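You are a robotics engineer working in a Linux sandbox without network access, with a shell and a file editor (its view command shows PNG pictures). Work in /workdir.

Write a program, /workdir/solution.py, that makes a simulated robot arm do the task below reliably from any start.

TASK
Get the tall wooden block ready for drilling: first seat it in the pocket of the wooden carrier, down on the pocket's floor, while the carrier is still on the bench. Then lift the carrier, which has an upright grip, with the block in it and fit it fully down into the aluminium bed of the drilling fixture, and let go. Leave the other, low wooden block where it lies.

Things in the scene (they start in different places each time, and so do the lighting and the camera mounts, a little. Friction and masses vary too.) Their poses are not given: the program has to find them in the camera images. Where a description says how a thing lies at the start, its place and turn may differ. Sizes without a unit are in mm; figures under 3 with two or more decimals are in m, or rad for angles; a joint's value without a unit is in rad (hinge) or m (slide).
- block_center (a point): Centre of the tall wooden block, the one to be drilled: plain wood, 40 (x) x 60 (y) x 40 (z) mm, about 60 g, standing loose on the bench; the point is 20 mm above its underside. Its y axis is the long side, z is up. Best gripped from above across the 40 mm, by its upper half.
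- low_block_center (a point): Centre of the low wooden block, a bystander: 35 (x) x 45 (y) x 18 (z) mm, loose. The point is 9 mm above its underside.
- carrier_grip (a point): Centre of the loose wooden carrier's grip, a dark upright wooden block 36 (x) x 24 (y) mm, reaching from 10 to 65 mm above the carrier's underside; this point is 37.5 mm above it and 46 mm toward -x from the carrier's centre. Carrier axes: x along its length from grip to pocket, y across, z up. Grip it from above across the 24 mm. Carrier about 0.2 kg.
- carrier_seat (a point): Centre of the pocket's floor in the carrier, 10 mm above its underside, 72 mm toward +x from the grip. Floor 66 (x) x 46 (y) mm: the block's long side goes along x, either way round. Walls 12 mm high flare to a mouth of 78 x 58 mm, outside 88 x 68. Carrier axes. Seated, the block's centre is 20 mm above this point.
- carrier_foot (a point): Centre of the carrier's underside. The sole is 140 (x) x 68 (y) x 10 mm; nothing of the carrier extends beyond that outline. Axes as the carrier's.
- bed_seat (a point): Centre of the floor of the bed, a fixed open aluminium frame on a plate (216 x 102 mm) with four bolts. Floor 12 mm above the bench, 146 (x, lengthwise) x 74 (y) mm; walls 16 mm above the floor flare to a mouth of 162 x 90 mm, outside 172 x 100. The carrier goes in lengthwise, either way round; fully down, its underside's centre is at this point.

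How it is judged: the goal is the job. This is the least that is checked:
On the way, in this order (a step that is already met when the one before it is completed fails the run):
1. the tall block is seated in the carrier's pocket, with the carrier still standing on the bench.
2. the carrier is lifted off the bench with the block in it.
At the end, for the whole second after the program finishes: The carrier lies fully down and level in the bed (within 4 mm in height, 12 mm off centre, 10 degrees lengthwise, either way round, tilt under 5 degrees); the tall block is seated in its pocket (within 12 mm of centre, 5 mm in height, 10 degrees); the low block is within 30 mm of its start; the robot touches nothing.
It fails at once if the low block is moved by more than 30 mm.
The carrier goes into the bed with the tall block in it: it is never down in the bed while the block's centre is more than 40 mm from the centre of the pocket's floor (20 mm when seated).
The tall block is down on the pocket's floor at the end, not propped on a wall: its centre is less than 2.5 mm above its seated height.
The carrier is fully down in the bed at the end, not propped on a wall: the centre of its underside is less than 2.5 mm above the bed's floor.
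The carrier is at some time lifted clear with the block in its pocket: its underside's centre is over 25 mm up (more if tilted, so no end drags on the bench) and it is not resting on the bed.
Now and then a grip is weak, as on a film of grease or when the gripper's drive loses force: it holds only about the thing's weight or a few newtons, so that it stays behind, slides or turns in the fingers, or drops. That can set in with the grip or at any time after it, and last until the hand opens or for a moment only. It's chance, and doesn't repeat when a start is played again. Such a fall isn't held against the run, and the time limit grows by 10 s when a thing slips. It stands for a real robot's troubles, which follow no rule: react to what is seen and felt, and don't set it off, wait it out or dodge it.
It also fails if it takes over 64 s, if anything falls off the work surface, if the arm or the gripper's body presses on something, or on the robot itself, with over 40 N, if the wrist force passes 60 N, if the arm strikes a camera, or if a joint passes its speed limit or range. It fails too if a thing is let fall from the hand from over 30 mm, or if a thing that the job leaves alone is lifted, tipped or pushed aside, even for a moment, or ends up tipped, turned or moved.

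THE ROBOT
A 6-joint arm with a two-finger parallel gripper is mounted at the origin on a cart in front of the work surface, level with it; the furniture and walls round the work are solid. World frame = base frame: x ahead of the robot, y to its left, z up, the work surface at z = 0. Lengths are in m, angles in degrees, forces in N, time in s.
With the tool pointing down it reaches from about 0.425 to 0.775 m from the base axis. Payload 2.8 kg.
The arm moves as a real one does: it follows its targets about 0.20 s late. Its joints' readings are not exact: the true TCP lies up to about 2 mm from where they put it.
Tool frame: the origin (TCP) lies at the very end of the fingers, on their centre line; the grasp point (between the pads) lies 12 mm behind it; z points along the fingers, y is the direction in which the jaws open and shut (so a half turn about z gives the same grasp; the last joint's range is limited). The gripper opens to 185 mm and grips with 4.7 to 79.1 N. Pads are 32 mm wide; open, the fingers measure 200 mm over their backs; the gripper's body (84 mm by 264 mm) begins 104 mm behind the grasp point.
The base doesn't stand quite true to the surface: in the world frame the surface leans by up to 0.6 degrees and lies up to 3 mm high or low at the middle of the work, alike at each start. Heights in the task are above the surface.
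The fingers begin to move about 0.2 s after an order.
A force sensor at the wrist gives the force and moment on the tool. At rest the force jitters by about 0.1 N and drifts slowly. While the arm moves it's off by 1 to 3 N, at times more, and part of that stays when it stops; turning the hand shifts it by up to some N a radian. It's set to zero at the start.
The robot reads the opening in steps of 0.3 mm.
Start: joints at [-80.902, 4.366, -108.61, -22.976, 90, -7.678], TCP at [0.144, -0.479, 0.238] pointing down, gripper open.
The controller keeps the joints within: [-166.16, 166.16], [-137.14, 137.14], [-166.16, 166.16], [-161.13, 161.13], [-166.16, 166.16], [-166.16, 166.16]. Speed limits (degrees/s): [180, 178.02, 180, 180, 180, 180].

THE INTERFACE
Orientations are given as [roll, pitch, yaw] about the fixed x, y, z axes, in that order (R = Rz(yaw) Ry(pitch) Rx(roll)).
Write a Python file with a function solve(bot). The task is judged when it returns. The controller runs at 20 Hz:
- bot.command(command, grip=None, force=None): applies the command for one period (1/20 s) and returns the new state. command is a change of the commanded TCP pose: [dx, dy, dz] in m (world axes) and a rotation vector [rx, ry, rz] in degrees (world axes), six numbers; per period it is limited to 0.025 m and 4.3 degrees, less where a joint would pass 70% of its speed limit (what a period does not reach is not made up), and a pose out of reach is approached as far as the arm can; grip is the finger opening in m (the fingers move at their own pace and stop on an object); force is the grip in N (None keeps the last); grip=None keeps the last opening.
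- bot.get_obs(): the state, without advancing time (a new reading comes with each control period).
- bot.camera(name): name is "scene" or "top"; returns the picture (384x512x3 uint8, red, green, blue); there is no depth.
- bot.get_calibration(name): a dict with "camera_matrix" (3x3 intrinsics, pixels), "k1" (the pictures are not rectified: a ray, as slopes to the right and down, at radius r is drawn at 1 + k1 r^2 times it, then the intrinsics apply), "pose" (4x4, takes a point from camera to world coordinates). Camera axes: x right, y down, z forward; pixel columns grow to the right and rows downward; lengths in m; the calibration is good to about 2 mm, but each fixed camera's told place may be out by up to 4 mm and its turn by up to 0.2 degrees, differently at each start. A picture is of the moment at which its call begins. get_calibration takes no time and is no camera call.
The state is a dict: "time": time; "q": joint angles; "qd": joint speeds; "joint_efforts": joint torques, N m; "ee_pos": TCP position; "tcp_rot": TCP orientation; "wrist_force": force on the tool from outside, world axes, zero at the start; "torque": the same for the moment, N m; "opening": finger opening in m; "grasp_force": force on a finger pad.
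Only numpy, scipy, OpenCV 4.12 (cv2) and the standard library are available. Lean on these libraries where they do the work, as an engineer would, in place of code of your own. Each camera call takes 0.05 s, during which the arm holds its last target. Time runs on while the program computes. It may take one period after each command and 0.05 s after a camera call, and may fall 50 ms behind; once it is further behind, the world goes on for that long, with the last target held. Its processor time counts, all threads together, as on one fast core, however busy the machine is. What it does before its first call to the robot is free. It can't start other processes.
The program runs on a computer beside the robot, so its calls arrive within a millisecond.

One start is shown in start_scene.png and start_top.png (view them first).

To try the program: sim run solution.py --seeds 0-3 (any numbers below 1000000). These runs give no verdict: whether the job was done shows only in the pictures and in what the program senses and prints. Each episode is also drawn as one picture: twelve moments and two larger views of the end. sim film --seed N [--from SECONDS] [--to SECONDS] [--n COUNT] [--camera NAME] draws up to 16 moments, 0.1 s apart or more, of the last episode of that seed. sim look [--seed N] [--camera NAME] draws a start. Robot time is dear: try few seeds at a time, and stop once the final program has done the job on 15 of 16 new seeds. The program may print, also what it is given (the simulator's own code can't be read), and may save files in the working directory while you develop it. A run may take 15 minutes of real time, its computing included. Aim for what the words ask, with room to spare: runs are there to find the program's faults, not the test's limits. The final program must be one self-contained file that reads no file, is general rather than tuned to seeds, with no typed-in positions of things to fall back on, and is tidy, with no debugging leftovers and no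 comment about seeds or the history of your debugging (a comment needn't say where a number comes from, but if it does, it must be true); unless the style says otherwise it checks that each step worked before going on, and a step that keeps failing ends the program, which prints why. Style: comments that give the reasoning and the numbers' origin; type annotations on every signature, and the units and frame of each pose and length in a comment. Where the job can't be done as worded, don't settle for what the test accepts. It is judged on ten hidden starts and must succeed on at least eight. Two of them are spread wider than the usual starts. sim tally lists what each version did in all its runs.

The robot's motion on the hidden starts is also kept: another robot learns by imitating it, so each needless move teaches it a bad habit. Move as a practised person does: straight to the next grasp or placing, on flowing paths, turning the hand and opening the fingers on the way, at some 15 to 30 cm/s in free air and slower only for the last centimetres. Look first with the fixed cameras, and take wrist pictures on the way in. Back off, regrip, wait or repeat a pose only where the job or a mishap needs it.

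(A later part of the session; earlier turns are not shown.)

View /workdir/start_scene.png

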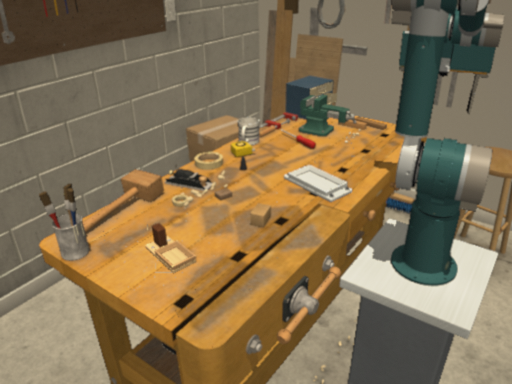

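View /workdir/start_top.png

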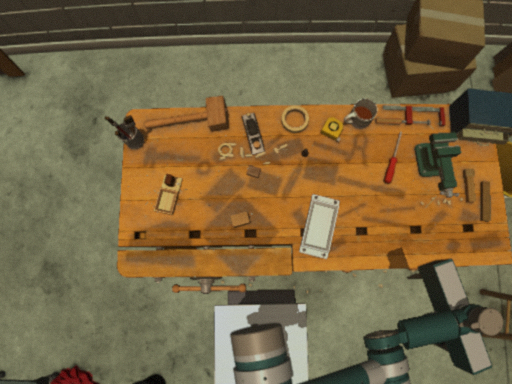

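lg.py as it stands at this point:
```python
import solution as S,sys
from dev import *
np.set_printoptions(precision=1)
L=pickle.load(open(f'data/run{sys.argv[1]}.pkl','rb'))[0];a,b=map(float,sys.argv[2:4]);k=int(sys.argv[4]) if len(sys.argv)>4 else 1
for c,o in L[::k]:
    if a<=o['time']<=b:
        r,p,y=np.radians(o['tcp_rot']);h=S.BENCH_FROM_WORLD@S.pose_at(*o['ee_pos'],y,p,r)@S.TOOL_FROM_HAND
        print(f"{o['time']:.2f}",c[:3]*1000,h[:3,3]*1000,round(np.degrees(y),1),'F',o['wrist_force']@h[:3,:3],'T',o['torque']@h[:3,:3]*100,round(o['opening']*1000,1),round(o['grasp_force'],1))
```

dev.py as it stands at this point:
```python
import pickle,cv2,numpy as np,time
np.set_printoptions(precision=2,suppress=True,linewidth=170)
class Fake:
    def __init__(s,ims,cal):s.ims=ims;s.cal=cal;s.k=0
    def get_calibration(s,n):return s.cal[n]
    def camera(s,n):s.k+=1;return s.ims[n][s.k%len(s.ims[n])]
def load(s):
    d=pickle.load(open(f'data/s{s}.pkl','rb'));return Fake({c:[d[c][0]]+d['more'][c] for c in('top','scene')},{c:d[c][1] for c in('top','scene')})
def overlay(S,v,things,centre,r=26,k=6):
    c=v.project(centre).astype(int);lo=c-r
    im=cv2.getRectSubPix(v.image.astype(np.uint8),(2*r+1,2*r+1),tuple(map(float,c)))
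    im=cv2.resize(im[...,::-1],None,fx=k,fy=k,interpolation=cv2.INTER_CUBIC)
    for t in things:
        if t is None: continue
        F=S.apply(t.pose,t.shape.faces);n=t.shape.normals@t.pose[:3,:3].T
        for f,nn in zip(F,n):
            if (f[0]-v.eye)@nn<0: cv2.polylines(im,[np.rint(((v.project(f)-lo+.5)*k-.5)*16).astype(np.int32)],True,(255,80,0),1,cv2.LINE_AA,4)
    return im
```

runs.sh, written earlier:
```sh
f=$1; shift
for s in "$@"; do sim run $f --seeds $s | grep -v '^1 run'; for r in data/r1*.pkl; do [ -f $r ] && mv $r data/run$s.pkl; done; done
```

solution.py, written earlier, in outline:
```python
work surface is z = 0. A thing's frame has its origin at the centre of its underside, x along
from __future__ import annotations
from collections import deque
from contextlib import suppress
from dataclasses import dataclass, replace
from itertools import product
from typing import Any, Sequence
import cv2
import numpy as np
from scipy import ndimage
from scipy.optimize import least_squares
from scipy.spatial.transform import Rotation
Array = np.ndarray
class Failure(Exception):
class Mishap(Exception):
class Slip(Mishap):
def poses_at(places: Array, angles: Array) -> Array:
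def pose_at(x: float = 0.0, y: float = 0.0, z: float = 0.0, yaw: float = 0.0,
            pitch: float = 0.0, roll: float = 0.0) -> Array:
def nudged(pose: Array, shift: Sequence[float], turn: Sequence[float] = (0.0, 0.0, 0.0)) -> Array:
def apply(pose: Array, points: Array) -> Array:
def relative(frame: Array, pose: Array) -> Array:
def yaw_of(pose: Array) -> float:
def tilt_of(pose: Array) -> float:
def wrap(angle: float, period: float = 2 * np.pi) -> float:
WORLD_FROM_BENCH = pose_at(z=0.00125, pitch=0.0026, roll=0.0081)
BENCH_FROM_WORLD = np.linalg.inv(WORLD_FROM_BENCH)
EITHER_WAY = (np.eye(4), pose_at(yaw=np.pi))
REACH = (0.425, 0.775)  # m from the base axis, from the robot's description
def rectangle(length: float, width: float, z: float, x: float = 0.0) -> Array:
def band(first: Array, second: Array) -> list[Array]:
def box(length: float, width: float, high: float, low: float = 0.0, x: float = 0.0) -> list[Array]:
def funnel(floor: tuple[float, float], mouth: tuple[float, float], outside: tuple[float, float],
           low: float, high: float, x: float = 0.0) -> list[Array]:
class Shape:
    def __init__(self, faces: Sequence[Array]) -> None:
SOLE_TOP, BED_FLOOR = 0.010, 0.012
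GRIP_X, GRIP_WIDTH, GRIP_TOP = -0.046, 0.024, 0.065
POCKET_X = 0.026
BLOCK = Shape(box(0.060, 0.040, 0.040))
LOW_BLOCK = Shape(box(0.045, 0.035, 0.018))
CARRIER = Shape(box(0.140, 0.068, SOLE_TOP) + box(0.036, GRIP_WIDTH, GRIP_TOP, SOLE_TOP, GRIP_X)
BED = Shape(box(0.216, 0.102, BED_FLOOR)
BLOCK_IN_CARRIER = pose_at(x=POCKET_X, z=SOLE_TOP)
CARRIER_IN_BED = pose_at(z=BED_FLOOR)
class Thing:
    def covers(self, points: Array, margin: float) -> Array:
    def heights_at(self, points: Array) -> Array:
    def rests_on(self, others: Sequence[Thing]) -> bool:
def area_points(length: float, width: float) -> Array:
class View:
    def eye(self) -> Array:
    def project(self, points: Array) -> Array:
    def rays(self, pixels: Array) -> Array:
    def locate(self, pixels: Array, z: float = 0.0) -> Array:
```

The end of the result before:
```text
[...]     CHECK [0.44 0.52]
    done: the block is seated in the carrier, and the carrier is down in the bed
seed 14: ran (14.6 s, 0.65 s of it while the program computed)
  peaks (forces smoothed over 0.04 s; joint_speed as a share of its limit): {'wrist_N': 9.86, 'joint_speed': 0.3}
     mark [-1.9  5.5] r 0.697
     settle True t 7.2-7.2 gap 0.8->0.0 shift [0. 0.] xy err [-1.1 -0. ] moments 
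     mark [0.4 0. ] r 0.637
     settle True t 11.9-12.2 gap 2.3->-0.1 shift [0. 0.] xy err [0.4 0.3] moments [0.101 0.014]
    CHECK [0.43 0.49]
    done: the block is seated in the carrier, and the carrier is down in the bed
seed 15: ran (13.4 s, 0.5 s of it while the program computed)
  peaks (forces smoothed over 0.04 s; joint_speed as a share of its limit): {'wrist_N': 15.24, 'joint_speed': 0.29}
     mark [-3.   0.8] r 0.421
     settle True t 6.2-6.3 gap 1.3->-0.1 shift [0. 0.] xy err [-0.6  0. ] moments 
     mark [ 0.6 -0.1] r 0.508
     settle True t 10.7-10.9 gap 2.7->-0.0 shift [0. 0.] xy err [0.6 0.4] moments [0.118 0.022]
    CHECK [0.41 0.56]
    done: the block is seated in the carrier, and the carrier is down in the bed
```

```bash
cd /workdir; python3 lg.py 9 8.0 9.0;echo; python3 lg.py 9 11.2 12.4; echo; python3 lg.py 11 12.0 12.8;echo; python3 lg.py 10 4.0 8.4 3; python3 - <<'E'
import pickle,numpy as np
for s in (7,):
    L=pickle.load(open(f'data/run{s}.pkl','rb'))[0]
    qd=np.array([o['qd'] for c,o in L]);print(np.abs(qd).max(0),[L[i][1]['time'] for i in np.abs(qd).argmax(0)])
E
```

```bash
cd /workdir; cp $(ls -t pics/film_*_10.png | head -1) pics/z.png
```

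View /workdir/pics/z.png

```text
8.03 [0. 0. 0.] [644.5 235.3  28.6] 25.9 F [-0.5  2.9 -0.3] T [-2.5 -5.5 -4.2] 64.0 0.0
8.13 [0. 0. 0.] [645.7 235.7  29.3] 25.8 F [-0.6  3.2 -0.2] T [-2.3 -3.3 -3.6] 52.4 0.0
8.18 [0. 0. 0.] [646.1 235.8  29.6] 25.8 F [-0.6  3.1 -0. ] T [-2.2 -3.7 -3.5] 43.7 0.0
8.23 [0. 0. 0.] [646.3 235.9  29.7] 25.8 F [-0.6  3.1 -0.2] T [-0.9 -2.5 -3.7] 34.3 0.0
8.28 [0. 0. 0.] [646.5 236.   29.8] 25.8 F [-0.6  3.1 -0. ] T [-1.9 -2.7 -3.3] 25.3 0.0
8.33 [0. 0. 0.] [646.6 236.   29.8] 25.8 F [-1.7  3.8  0.8] T [ 6.9 21.6 -4.2] 24.0 35.9
8.38 [ 0.  -0.   0.3] [646.6 236.   29.8] 25.8 F [-2.   3.6  0.9] T [ 2.4 30.8 -5.8] 24.0 35.9
8.43 [ 0.  -0.   1.4] [646.7 236.1  29.8] 25.8 F [-2.   3.4  0.4] T [-1.4 26.9 -6.1] 24.0 35.9
8.48 [ 0.  -0.   3.2] [646.6 236.   29.8] 25.8 F [-0.3  3.1 -0.7] T [ -8.3 -14.5  -5.5] 24.0 35.9
8.53 [ 0.  -0.   5.4] [646.6 236.   29.9] 25.8 F [0.3 3.1 0.5] T [-11.1 -37.7  -3. ] 24.0 35.9
8.58 [ 0.  -0.1  7.3] [646.2 235.9  29.9] 25.8 F [ 0.2  3.1 -1.8] T [-11.2 -44.7  -3.4] 24.0 35.9
8.63 [ 0.  -0.1  8.3] [644.9 235.6  30.5] 25.8 F [-0.7  3.7 -5.2] T [ -1.4 -13.   -4.7] 24.0 35.9
8.68 [-0.  -0.1  8.7] [644.  235.4  33.5] 25.8 F [-0.9  3.4 -5.6] T [-0.5 -8.7 -5.3] 24.0 35.9
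8.73 [-0.1 -0.4  8.7] [644.1 235.5  39.4] 25.8 F [-1.1  3.6 -4.8] T [-1.2 -9.4 -4.6] 24.0 35.9
8.78 [-0.3 -1.   8.7] [644.8 235.7  47.4] 25.8 F [-0.5  3.6 -3.5] T [ -2.9 -14.7  -3.8] 24.0 35.9
8.83 [-0.7 -1.9  8.3] [645.5 236.   56.1] 25.8 F [-0.6  2.9 -3.2] T [ -3.9 -17.4  -4.2] 24.0 35.9
8.88 [-1.1 -3.2  7.2] [645.7 236.1  64.7] 25.8 F [ 0.8  3.4 -3.5] T [ -3.  -18.   -3.5] 24.0 35.9
8.93 [-1.7 -4.7  5.4] [645.4 236.1  73.2] 25.8 F [ 0.1  3.4 -3.1] T [ -3.5 -18.8  -2.9] 24.0 35.9
8.98 [-2.3 -6.4  3.2] [644.7 235.6  81.4] 25.9 F [ 0.4  4.  -3.5] T [  7.3 -19.4  -4.7] 24.0 35.9

11.23 [-0.   0.  -1.7] [ 509.  -145.3   55. ] 19.3 F [-0.6  2.8 -3.4] T [ -1.9 -10.2  -3.8] 24.0 35.9
11.28 [-0.   0.  -1.6] [ 508.8 -145.5   52.9] 19.3 F [-0.5  2.9 -3.1] T [ -1.2 -11.   -3.6] 24.0 35.9
11.33 [-0.   0.  -1.4] [ 508.6 -145.7   51. ] 19.3 F [-0.8  2.8 -3.2] T [ -1.4 -12.1  -3.8] 24.0 35.9
11.38 [-0.  0. -1.] [ 508.3 -145.9   49. ] 19.3 F [-0.9  2.5 -3.2] T [ -1.7 -11.3  -3.3] 24.0 35.9
11.43 [-0.   0.  -0.6] [ 508.2 -146.    47.2] 19.3 F [-0.9  3.  -3.2] T [ -0.9 -10.7  -3.7] 24.0 35.9
11.48 [-0.   0.  -0.3] [ 507.8 -146.4   45.7] 19.3 F [-6.9  4.   5.2] T [ 32.7 137.9  -8.4] 24.0 35.9
11.53 [-0.4 -0.2  2.3] [ 507.7 -146.6   44.5] 19.2 F [-2.   3.2 -3.3] T [ 6.2 14.7 -6.1] 24.0 35.9
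11.58 [-0.   0.  -0.4] [ 507.4 -146.5   43.5] 19.2 F [-0.8  2.9 -3.4] T [ -0.5 -11.7  -3.6] 24.0 35.9
11.63 [-0.   0.  -0.4] [ 507.2 -146.5   43.2] 19.2 F [-1.1  2.9 -3.6] T [ -0.2 -10.4  -3.4] 24.0 35.9
11.68 [-0.   0.  -0.4] [ 507.2 -146.5   43.2] 19.3 F [-1.   2.9 -3.2] T [ -2.4 -12.1  -4.1] 24.0 35.9
11.73 [-0.   0.  -0.4] [ 507.3 -146.6   43.3] 19.3 F [-0.7  2.9 -3.3] T [ -2.3 -12.7  -2.6] 24.0 35.9
11.78 [-0.   0.  -0.4] [ 507.3 -146.7   43.4] 19.3 F [-0.9  2.9 -3.2] T [ -1.8 -12.2  -3.3] 24.0 35.9
11.83 [-0.   0.  -0.4] [ 507.4 -146.7   43.4] 19.2 F [-0.7  3.  -2.8] T [ -2.3 -12.5  -3.9] 24.0 35.9
11.88 [-0.   0.  -0.4] [ 507.5 -146.8   43.3] 19.2 F [-0.9  3.  -3. ] T [ -1.7 -12.3  -3.2] 24.0 35.9
11.93 [-0.   0.  -0.4] [ 507.5 -146.7   43. ] 19.2 F [-0.9  2.8 -3.1] T [ -1.9 -11.6  -2.6] 24.0 35.9
11.98 [-0.   0.  -0.4] [ 507.4 -146.7   42.4] 19.2 F [-0.6  2.9 -3. ] T [ -1.2 -11.   -4.3] 24.0 35.9
12.03 [-0.   0.  -0.4] [ 507.3 -146.7   41.9] 19.3 F [-0.8  2.8 -2.8] T [ -0.5 -11.1  -2.4] 24.0 35.9
12.08 [-0.   0.  -0.4] [ 507.5 -146.8   41.8] 19.3 F [-2.3  3.9  3.3] T [29.4 33.7 -6.7] 24.0 35.9
12.13 [0. 0. 0.] [ 507.8 -147.    41.8] 19.3 F [-8.   7.8 12.8] T [128.9 178.3 -13.6] 24.0 35.9
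12.18 [0. 0. 0.] [ 507.9 -147.1   41.8] 19.3 F [-13.2  10.4  20.5] T [202.1 305.5 -18.7] 24.0 35.9
12.23 [0. 0. 0.] [ 507.9 -147.1   41.8] 19.3 F [-13.8  10.5  21.6] T [214.9 322.4 -20.1] 24.0 36.0
12.28 [0. 0. 0.] [ 508.  -147.1   41.8] 19.3 F [-10.6   8.3  17.2] T [170.  250.2 -11.4] 23.7 36.0
12.33 [0. 0. 0.] [ 508.  -146.9   41.3] 19.3 F [0.3 2.6 0.5] T [ -4.4 -10.1  -3.4] 28.1 0.0
12.38 [0. 0. 0.] [ 507.7 -146.8   40.7] 19.3 F [-0.4  2.9  0.1] T [-2.3 -3.8 -2.8] 35.6 0.0

12.03 [-0.  0. -1.] [612.9 261.3  48.9] -16.9 F [ 1.1  1.1 -2.1] T [  1.3 -11.    0.8] 24.0 35.9
12.07 [-0.   0.  -0.6] [612.7 261.4  47.1] -16.9 F [ 1.5  0.9 -2.4] T [  0.8 -11.5   0.9] 24.0 35.9
12.12 [-0.   0.  -0.3] [612.9 261.4  45.8] -16.9 F [ 4.4 -0.1  1.3] T [-23.7 -45.8   9.8] 24.0 35.9
12.18 [ 0.4 -0.1  2.4] [612.9 261.5  44.8] -16.9 F [ 2.3  0.9 -2.7] T [ -2.2 -48.9   4.4] 24.0 36.0
12.22 [-0.   0.  -0.4] [612.9 261.4  44. ] -16.9 F [ 4.7  0.5 -2.3] T [  -1.  -106.5    9. ] 24.0 36.0
12.28 [-0.   0.  -0.4] [612.9 261.4  43.8] -16.9 F [ 4.9  0.7 -2.2] T [   1.  -111.8    9.3] 24.0 36.0
12.32 [-0.   0.  -0.4] [612.9 261.4  43.8] -16.9 F [ 4.8  0.8 -2. ] T [  -1.6 -107.2    7.9] 24.0 36.0
12.38 [-0.   0.  -0.4] [612.9 261.5  43.8] -16.9 F [ 4.9  0.8 -2.1] T [  -1.1 -108.3    9.3] 24.0 36.0
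12.43 [-0.   0.  -0.4] [612.9 261.5  43.8] -16.9 F [ 4.9  0.7 -2. ] T [  -1.2 -107.8    7.9] 24.0 36.0
12.47 [-0.   0.  -0.4] [612.9 261.4  43.7] -16.9 F [ 5.   0.7 -1.7] T [  -1.7 -111.4    9.6] 24.0 36.0
12.53 [-0.   0.  -0.4] [612.9 261.5  43.4] -16.9 F [ 4.3  0.6 -1.7] T [ -0.7 -95.9   9.4] 24.0 36.0
12.57 [-0.   0.  -0.4] [612.9 261.5  43. ] -16.9 F [ 4.4  0.7 -2. ] T [ -1.6 -93.4   8.7] 24.0 36.0
12.62 [-0.   0.  -0.4] [612.9 261.5  42.5] -16.9 F [ 4.   0.7 -2. ] T [ -0.5 -84.8   9.1] 24.0 36.0
12.68 [-0.   0.  -0.4] [613.  261.5  42.1] -16.9 F [ 3.8  0.6 -2. ] T [  0.9 -80.4   9. ] 24.0 36.0
12.72 [-0.   0.  -0.4] [613.1 261.7  42. ] -16.9 F [ 0.3 -0.6  4.4] T [-33.4  29.    7. ] 24.0 36.0
12.78 [0. 0. 0.] [613.3 261.8  41.9] -16.9 F [-0.4 -0.7  5.8] T [-42.7  54.4   5.5] 24.0 36.0

4.08 [-0.   0.  -0.6] [539.2  95.3  32.3] 43.4 F [ 0.4 -2.2 -0.6] T [ 7.4 -2.2  6.2] 64.0 0.0
4.23 [0. 0. 0.] [538.8  95.5  24.2] 43.5 F [ 0.2 -2.3 -0.4] T [ 6.1 -1.1  6.9] 64.0 0.0
4.43 [0. 0. 0.] [538.9  95.6  21.7] 43.5 F [-0.  -2.9 -0.1] T [ 6.4 -1.6  7. ] 52.4 0.0
4.58 [ 0.  -0.   0.3] [539.1  95.6  21.4] 43.5 F [-0.9 -2.1  4.3] T [27.7 23.5  6.7] 39.9 15.0
4.73 [ 0.  -0.   5.4] [539.1  95.6  21.4] 43.5 F [-0.9 -2.2  5. ] T [29.2 25.   6.3] 39.9 15.0
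4.88 [ 0.  -0.1  8.7] [534.8  95.5  25.1] 43.5 F [ 0.4 -2.1 -2.1] T [ 5.9 -2.8  6.1] 39.9 15.0
5.03 [ 0.4 -2.1  8.3] [534.2  95.7  44.7] 43.5 F [-1.3 -2.9 -1. ] T [ 5.8 -3.1  6.9] 39.9 15.0
5.18 [ 1.1 -6.8  3.2] [535.8  94.   69.5] 43.6 F [ 0.3 -1.3 -0.7] T [12.4 -6.7  5.6] 39.9 15.0
5.33 [  1.9 -11.5  -0.1] [539.  82.  88.] 43.2 F [ 0.8 -2.3  0.4] T [15.3 -8.2  7.3] 39.9 15.0
5.48 [  2.3 -13.4  -0.1] [544.   55.5  94.4] 42.3 F [ 0.6 -2.2 -0.3] T [ 8.2 -5.4  5.9] 39.9 15.0
5.63 [  2.3 -13.5  -0.1] [550.6  19.9  97.6] 41.1 F [ 0.9 -2.2 -0.4] T [ 6.3 -3.6  5.9] 39.9 15.0
5.78 [  2.3 -13.5  -0.1] [557.6 -19.3  98.6] 39.7 F [ 0.6 -2.6 -1.5] T [ 4.4 -0.5  6.9] 39.9 15.0
5.93 [  2.3 -13.5  -0.1] [564.5 -59.3  98.5] 38.4 F [ 0.4 -2.3 -0.2] T [ 6.1 -0.6  6.2] 39.9 15.0
6.08 [  2.3 -13.5  -0.1] [571.5 -99.4  98.5] 37.0 F [ 0.2 -1.9 -0.2] T [ 4.3 -1.3  6.2] 39.9 15.0
6.23 [  2.3 -13.5  -0.1] [ 578.5 -139.6   98.5] 35.7 F [-0.4 -3.  -0.7] T [ 5.7 -0.2  7. ] 39.9 15.0
6.38 [  2.2 -13.1  -0.1] [ 585.5 -179.8   98.5] 34.3 F [ 0.1 -3.  -1.1] T [ 4.1 -0.1  6. ] 39.9 15.0
6.53 [  1.7 -10.1  -0.4] [ 592.4 -219.5   98.5] 33.0 F [ 0.3 -2.2 -1.1] T [1.  0.1 6.7] 39.9 15.0
6.68 [ 0.8 -4.9 -5. ] [ 598.6 -254.6   98. ] 31.8 F [ 0.3 -4.3 -0.8] T [-2.9  3.3  7.6] 39.9 15.0
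6.83 [ 0.1 -0.9 -7.8] [ 602.5 -278.5   90.8] 31.0 F [ 0.1 -3.5  1.4] T [-8.6  0.1  5.4] 39.9 11.5
6.98 [-0.  0. -4.] [ 603.2 -289.1   71. ] 30.6 F [ 0.3 -2.6 -1.1] T [2.2 2.8 6.1] 39.9 11.5
7.13 [-0.   0.  -1.7] [ 605.2 -293.5   55.2] 30.5 F [ 0.4 -2.6 -1.6] T [4.2 0.  6.9] 39.9 11.5
7.28 [-0.   0.  -1.7] [ 606.  -294.9   47.3] 30.5 F [-0.1 -2.9 -0.7] T [ 4.4 -0.8  6.2] 39.9 11.5
7.43 [-0.   0.  -1.6] [ 605.4 -295.    41.2] 30.4 F [ 0.1 -2.6 -0.9] T [ 5.2 -0.6  7.1] 39.9 11.5
7.58 [-0.   0.  -0.6] [ 605.  -295.    35.7] 30.4 F [ 0.3 -2.2 -0.7] T [ 5.4 -1.4  7.2] 39.9 11.5
7.73 [-0.   0.  -0.4] [ 604.6 -295.    31.8] 30.4 F [ 0.4 -2.4 -0.5] T [5.4 0.6 8. ] 39.9 11.5
7.88 [-0.   0.  -0.4] [ 605.  -295.2   30.9] 30.4 F [ 0.1 -2.2  1.3] T [13.6  1.5  7.2] 39.9 11.5
8.03 [-0.   0.  -0.4] [ 605.  -295.2   29.6] 30.4 F [ 0.2 -2.9  1.1] T [-8.1 -0.9  6.8] 39.9 11.5
8.18 [0. 0. 0.] [ 604.8 -295.2   28.2] 30.4 F [ 0.4 -2.6  1.4] T [-9.5 -1.1  7.5] 39.9 11.5
8.33 [0. 0. 0.] [ 604.5 -295.    27.2] 30.4 F [ 0.3 -2.4  0.2] T [ 3.  -1.5  7.2] 44.0 0.0
[ 33.76904147  30.61088782  28.8076772   39.49931522   0.66251272
 101.45717813] [1.9583, 9.3583, 3.1583, 9.3583, 2.7083, 10.1583]
```

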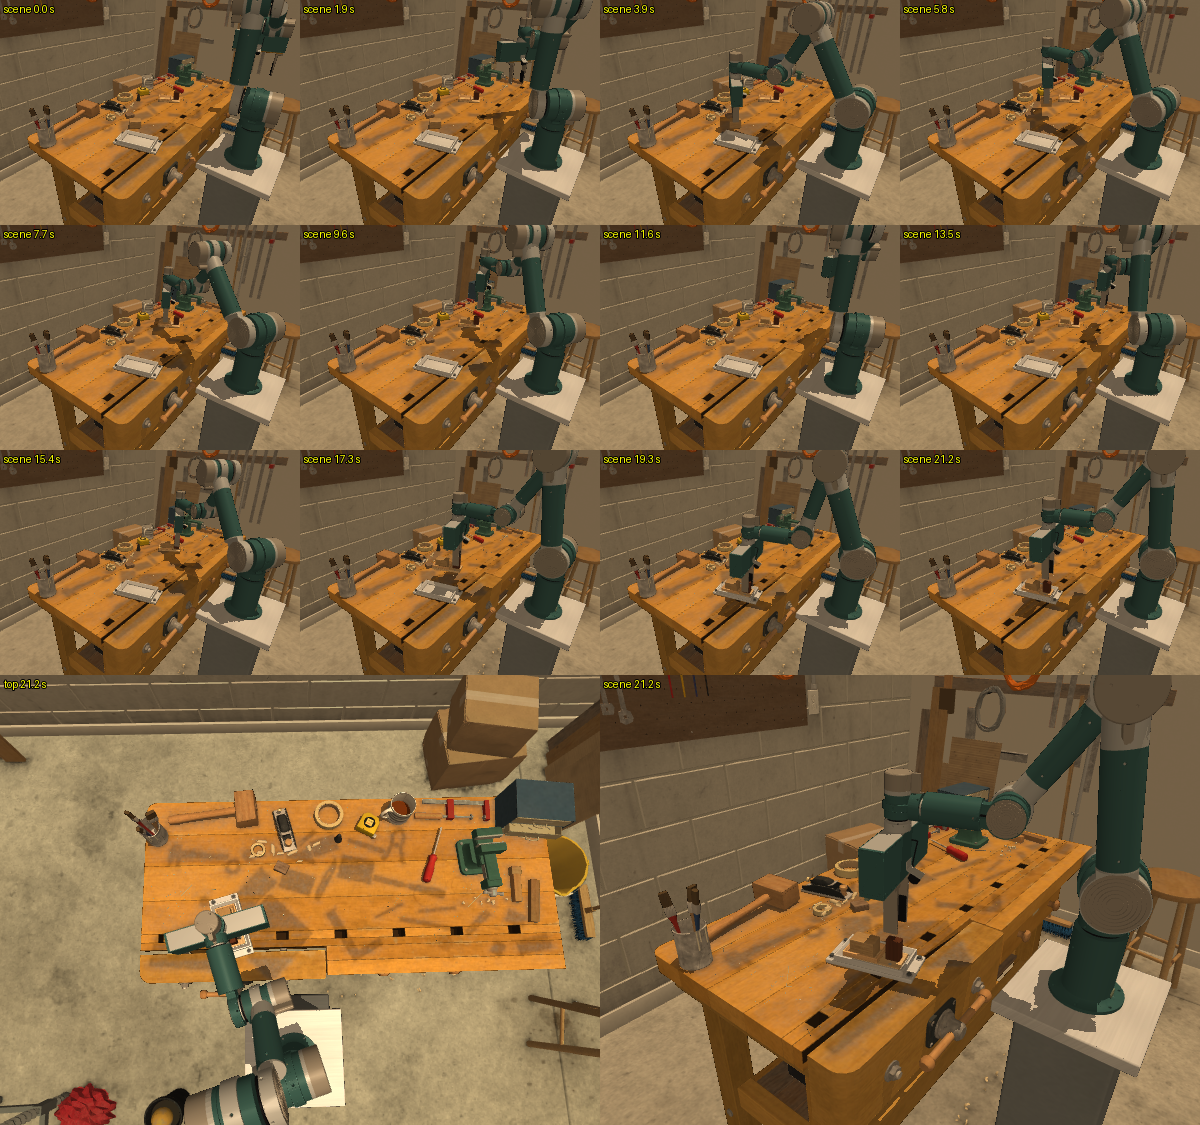

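```bash
cd /workdir; cat > t11.py <<'E'
import solution as S,sys
from dev import *
for s in map(int,sys.argv[1:]):
    E=pickle.load(open(f'data/run{s}.pkl','rb'))[3]
    if not E:continue
    v,bed,c,b=E[-1];L=S.Look(S.View(**v));r=[]
    for sh,p in((S.CARRIER,c),(S.BLOCK,b)):
        sc=lambda p:L.best_poses(sh,p[None],.003)[0][0]
        f=[sc(p@S.pose_at(*d)) for d in((0,0,.012),(.02,0,.01),(-.02,0,.01),(0,.02,.01),(0,-.02,.01),(0,0,.006,0,.2),(0,0,.006,0,0,.25))]
        steps=np.arange(-.015,.0151,.0015);sf=np.array([(x,y,0) for x in steps for y in steps]);m=L.edge_scores(sh,p[None],sf)[0]
        r+=[round(sc(p),2),np.array(f),sf[m.argmax()][:2]*1000,round(m.max(),2)]
    print(s,*r)
E
python3 t11.py 1 2 3 5 6 7 8 9 10 11 14 15
cat > pw.py <<'E'

_s2=Load.settle
def settle2(self,goal,free):
    r=_s2(self,goal,free)
    if self.shape is CARRIER:
        a=self.arm;up=nudged(goal,[0,0,.0008]);res=[]
        for ax in(0,1):
            for sg in(1,-1):
                for _ in range(10):a.step(up)
                f0=a.now.wrench;d=goal[:3,ax]*sg
                for k in range(45):
                    a.step(nudged(up,d*k*.0003))
                    if -(a.now.wrench-f0)[:3]@d>2.5:break
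                e=relative(goal,a.now.hand)[:3,3];res.append((round(e[ax]*1000,1),round(e[2]*1000,1)))
        print('walls',np.array(res).tolist(),'hand',goal[:2,3].round(2),round(np.degrees(yaw_of(goal))),'held',self.pose[:3,3].round(4))
        for _ in range(10):a.step(goal)
    return r
Load.settle=settle2
E
cat solution.py wrap.py pw.py > dbg.py; bash runs.sh dbg.py 9 11 2 12 | grep -v -e drawn -e printed
```

```text
1 0.39 [0.31 0.27 0.23 0.24 0.32 0.33 0.34] [-0.  -4.5] 0.39 0.42 [0.28 0.25 0.18 0.27 0.42 0.31 0.35] [7.5 1.5] 0.44
2 0.42 [0.35 0.41 0.32 0.28 0.27 0.34 0.38] [-1.5 -1.5] 0.43 0.58 [0.31 0.34 0.25 0.09 0.24 0.46 0.46] [-1.5  3. ] 0.6
3 0.26 [0.28 0.24 0.27 0.28 0.26 0.24 0.26] [15. 15.] 0.3 0.38 [0.35 0.19 0.26 0.33 0.17 0.41 0.36] [ 6. -0.] 0.4
5 0.45 [0.37 0.36 0.31 0.26 0.41 0.36 0.37] [ 7.5 -4.5] 0.45 0.49 [0.4  0.28 0.33 0.17 0.3  0.41 0.41] [-3.  10.5] 0.52
6 0.4 [0.36 0.32 0.27 0.25 0.31 0.34 0.41] [-0.   1.5] 0.4 0.54 [0.3  0.25 0.23 0.17 0.3  0.38 0.48] [-1.5  1.5] 0.54
7 0.43 [0.41 0.29 0.26 0.36 0.41 0.4  0.41] [ 6.  -7.5] 0.46 0.48 [0.36 0.18 0.28 0.28 0.48 0.4  0.44] [1.5 1.5] 0.49
8 0.36 [0.31 0.24 0.24 0.29 0.22 0.26 0.24] [-0.   1.5] 0.36 0.36 [0.18 0.19 0.27 0.28 0.16 0.27 0.24] [ 7.5 -3. ] 0.39
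9 0.45 [0.39 0.28 0.28 0.37 0.43 0.36 0.45] [ 7.5 -7.5] 0.48 0.56 [0.42 0.23 0.27 0.37 0.56 0.37 0.5 ] [-3.   4.5] 0.57
10 0.37 [0.3  0.23 0.21 0.32 0.25 0.25 0.27] [ 3.  -1.5] 0.38 0.41 [0.24 0.15 0.2  0.38 0.25 0.26 0.3 ] [-1.5  4.5] 0.42
11 0.44 [0.34 0.39 0.3  0.28 0.29 0.34 0.39] [-0.  -1.5] 0.45 0.52 [0.36 0.37 0.23 0.15 0.3  0.39 0.44] [ 4.5 -1.5] 0.52
14 0.43 [0.35 0.29 0.3  0.29 0.4  0.36 0.39] [ 4.5 -6. ] 0.44 0.49 [0.3  0.16 0.22 0.21 0.49 0.36 0.42] [1.5 3. ] 0.5
15 0.41 [0.32 0.26 0.29 0.34 0.28 0.29 0.26] [1.5 1.5] 0.41 0.56 [0.33 0.22 0.22 0.38 0.17 0.36 0.37] [-0.  3.] 0.56
seed 9: ran (25.21 s, 1.21 s of it while the program computed)
  peaks (forces smoothed over 0.04 s; joint_speed as a share of its limit): {'wrist_N': 21.57, 'joint_speed': 0.28}
     mark [-0.8  2.5] r 0.435
     settle True t 6.6-6.8 gap 2.6->-0.1 shift [ 0. -0.] xy err [0.3 0.2] moments 
     mark [0.3 0.2] r 0.686
    9.4 s: the thing slid out of the fingers
     survey ('carrier', [605.0, 217.0, 0.0, -155.0, 0.0], 'in bed', [257.0, 310.0, -12.0, -174.0, 0.0], 'block', [582.0, 207.0, 10.0, -155.0, 0.0], 'in pocket', [-1.0, -1.0, 0.0, -0.0, 0.0])
     mark [0.2 0.1] r 0.691
     settle True t 18.8-18.9 gap 0.9->0.2 shift [0. 0.] xy err [-0.9  0.2] moments [0.015 0.04 ]
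    walls [[0.3, 0.1], [0.3, 0.1], [-0.8, 0.1], [-0.8, 0.1]] hand [ 0.51 -0.15] 19 held [-0.0476  0.     -0.0323]
    CHECK [0.45 0.57]
    done: the block is seated in the carrier, and the carrier is down in the bed
seed 11: ran (22.69 s, 0.84 s of it while the program computed)
  peaks (forces smoothed over 0.04 s; joint_speed as a share of its limit): {'wrist_N': 10.07, 'joint_speed': 0.27}
     mark [-5.   1.4] r 0.437
     settle True t 6.8-7.1 gap 1.3->-1.0 shift [0. 0.] xy err [-0.3 -0.2] moments 
     mark [ 0.5 -0. ] r 0.647
     settle True t 12.6-13.2 gap 4.1->0.3 shift [ 0.3 -0.4] xy err [ 0.9 -0.5] moments [0.135 0.016]
    walls [[6.4, 0.8], [0.4, 0.9], [4.1, 0.9], [-2.0, 0.9]] hand [0.61 0.26] -17 held [-0.0454  0.     -0.0298]
    CHECK [0.44 0.52]
    done: the block is seated in the carrier, and the carrier is down in the bed
seed 2: ran (24.01 s, 1.56 s of it while the program computed)
  peaks (forces smoothed over 0.04 s; joint_speed as a share of its limit): {'wrist_N': 13.66, 'joint_speed': 0.32}
     mark [-0.6  2.9] r 0.539
     settle True t 6.8-6.9 gap 1.3->-0.0 shift [0. 0.] xy err [-0.4  0.4] moments 
     mark [ 0.6 -0.3] r 0.478
     settle False t 12.0-13.2 gap 2.7->2.2 shift [-0.9  1.3] xy err [0.2 0.8] moments [0.122 0.019]
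    walls [[-0.2, 2.2], [-0.2, 2.2], [0.9, 2.2], [1.0, 2.2]] hand [0.57 0.28] -20 held [-0.0461  0.     -0.0297]
    17.7 s: the carrier was not felt to reach the floor
     survey ('carrier', [526.0, 295.0, 12.0, 159.0, 0.0], 'in bed', [-2.0, -1.0, 0.0, 180.0, 0.0], 'block', [508.0, 305.0, 21.0, 160.0, 2.0], 'in pocket', [-5.0, -3.0, -1.0, 1.0, 2.0])
    done: the block is seated in the carrier, and the carrier is down in the bed
seed 12: ran (20.41 s, 0.71 s of it while the program computed)
  peaks (forces smoothed over 0.04 s; joint_speed as a share of its limit): {'wrist_N': 8.96, 'joint_speed': 0.46}
     mark [-3.6  2.3] r 0.552
     settle True t 7.3-7.4 gap 1.3->0.0 shift [0. 0.] xy err [-0.5  0.2] moments 
     mark [-0.3 -0.1] r 0.575
     settle True t 12.0-12.3 gap 2.8->-0.1 shift [0. 0.] xy err [ 0.1 -0.7] moments [0.138 0.029]
    walls [[3.9, 2.5], [-2.0, 1.5], [2.6, 1.4], [-3.3, 1.1]] hand [ 0.42 -0.23] -18 held [ 0.0467  0.     -0.0295]
    CHECK [0.39 0.54]
    done: the block is seated in the carrier, and the carrier is down in the bed
```

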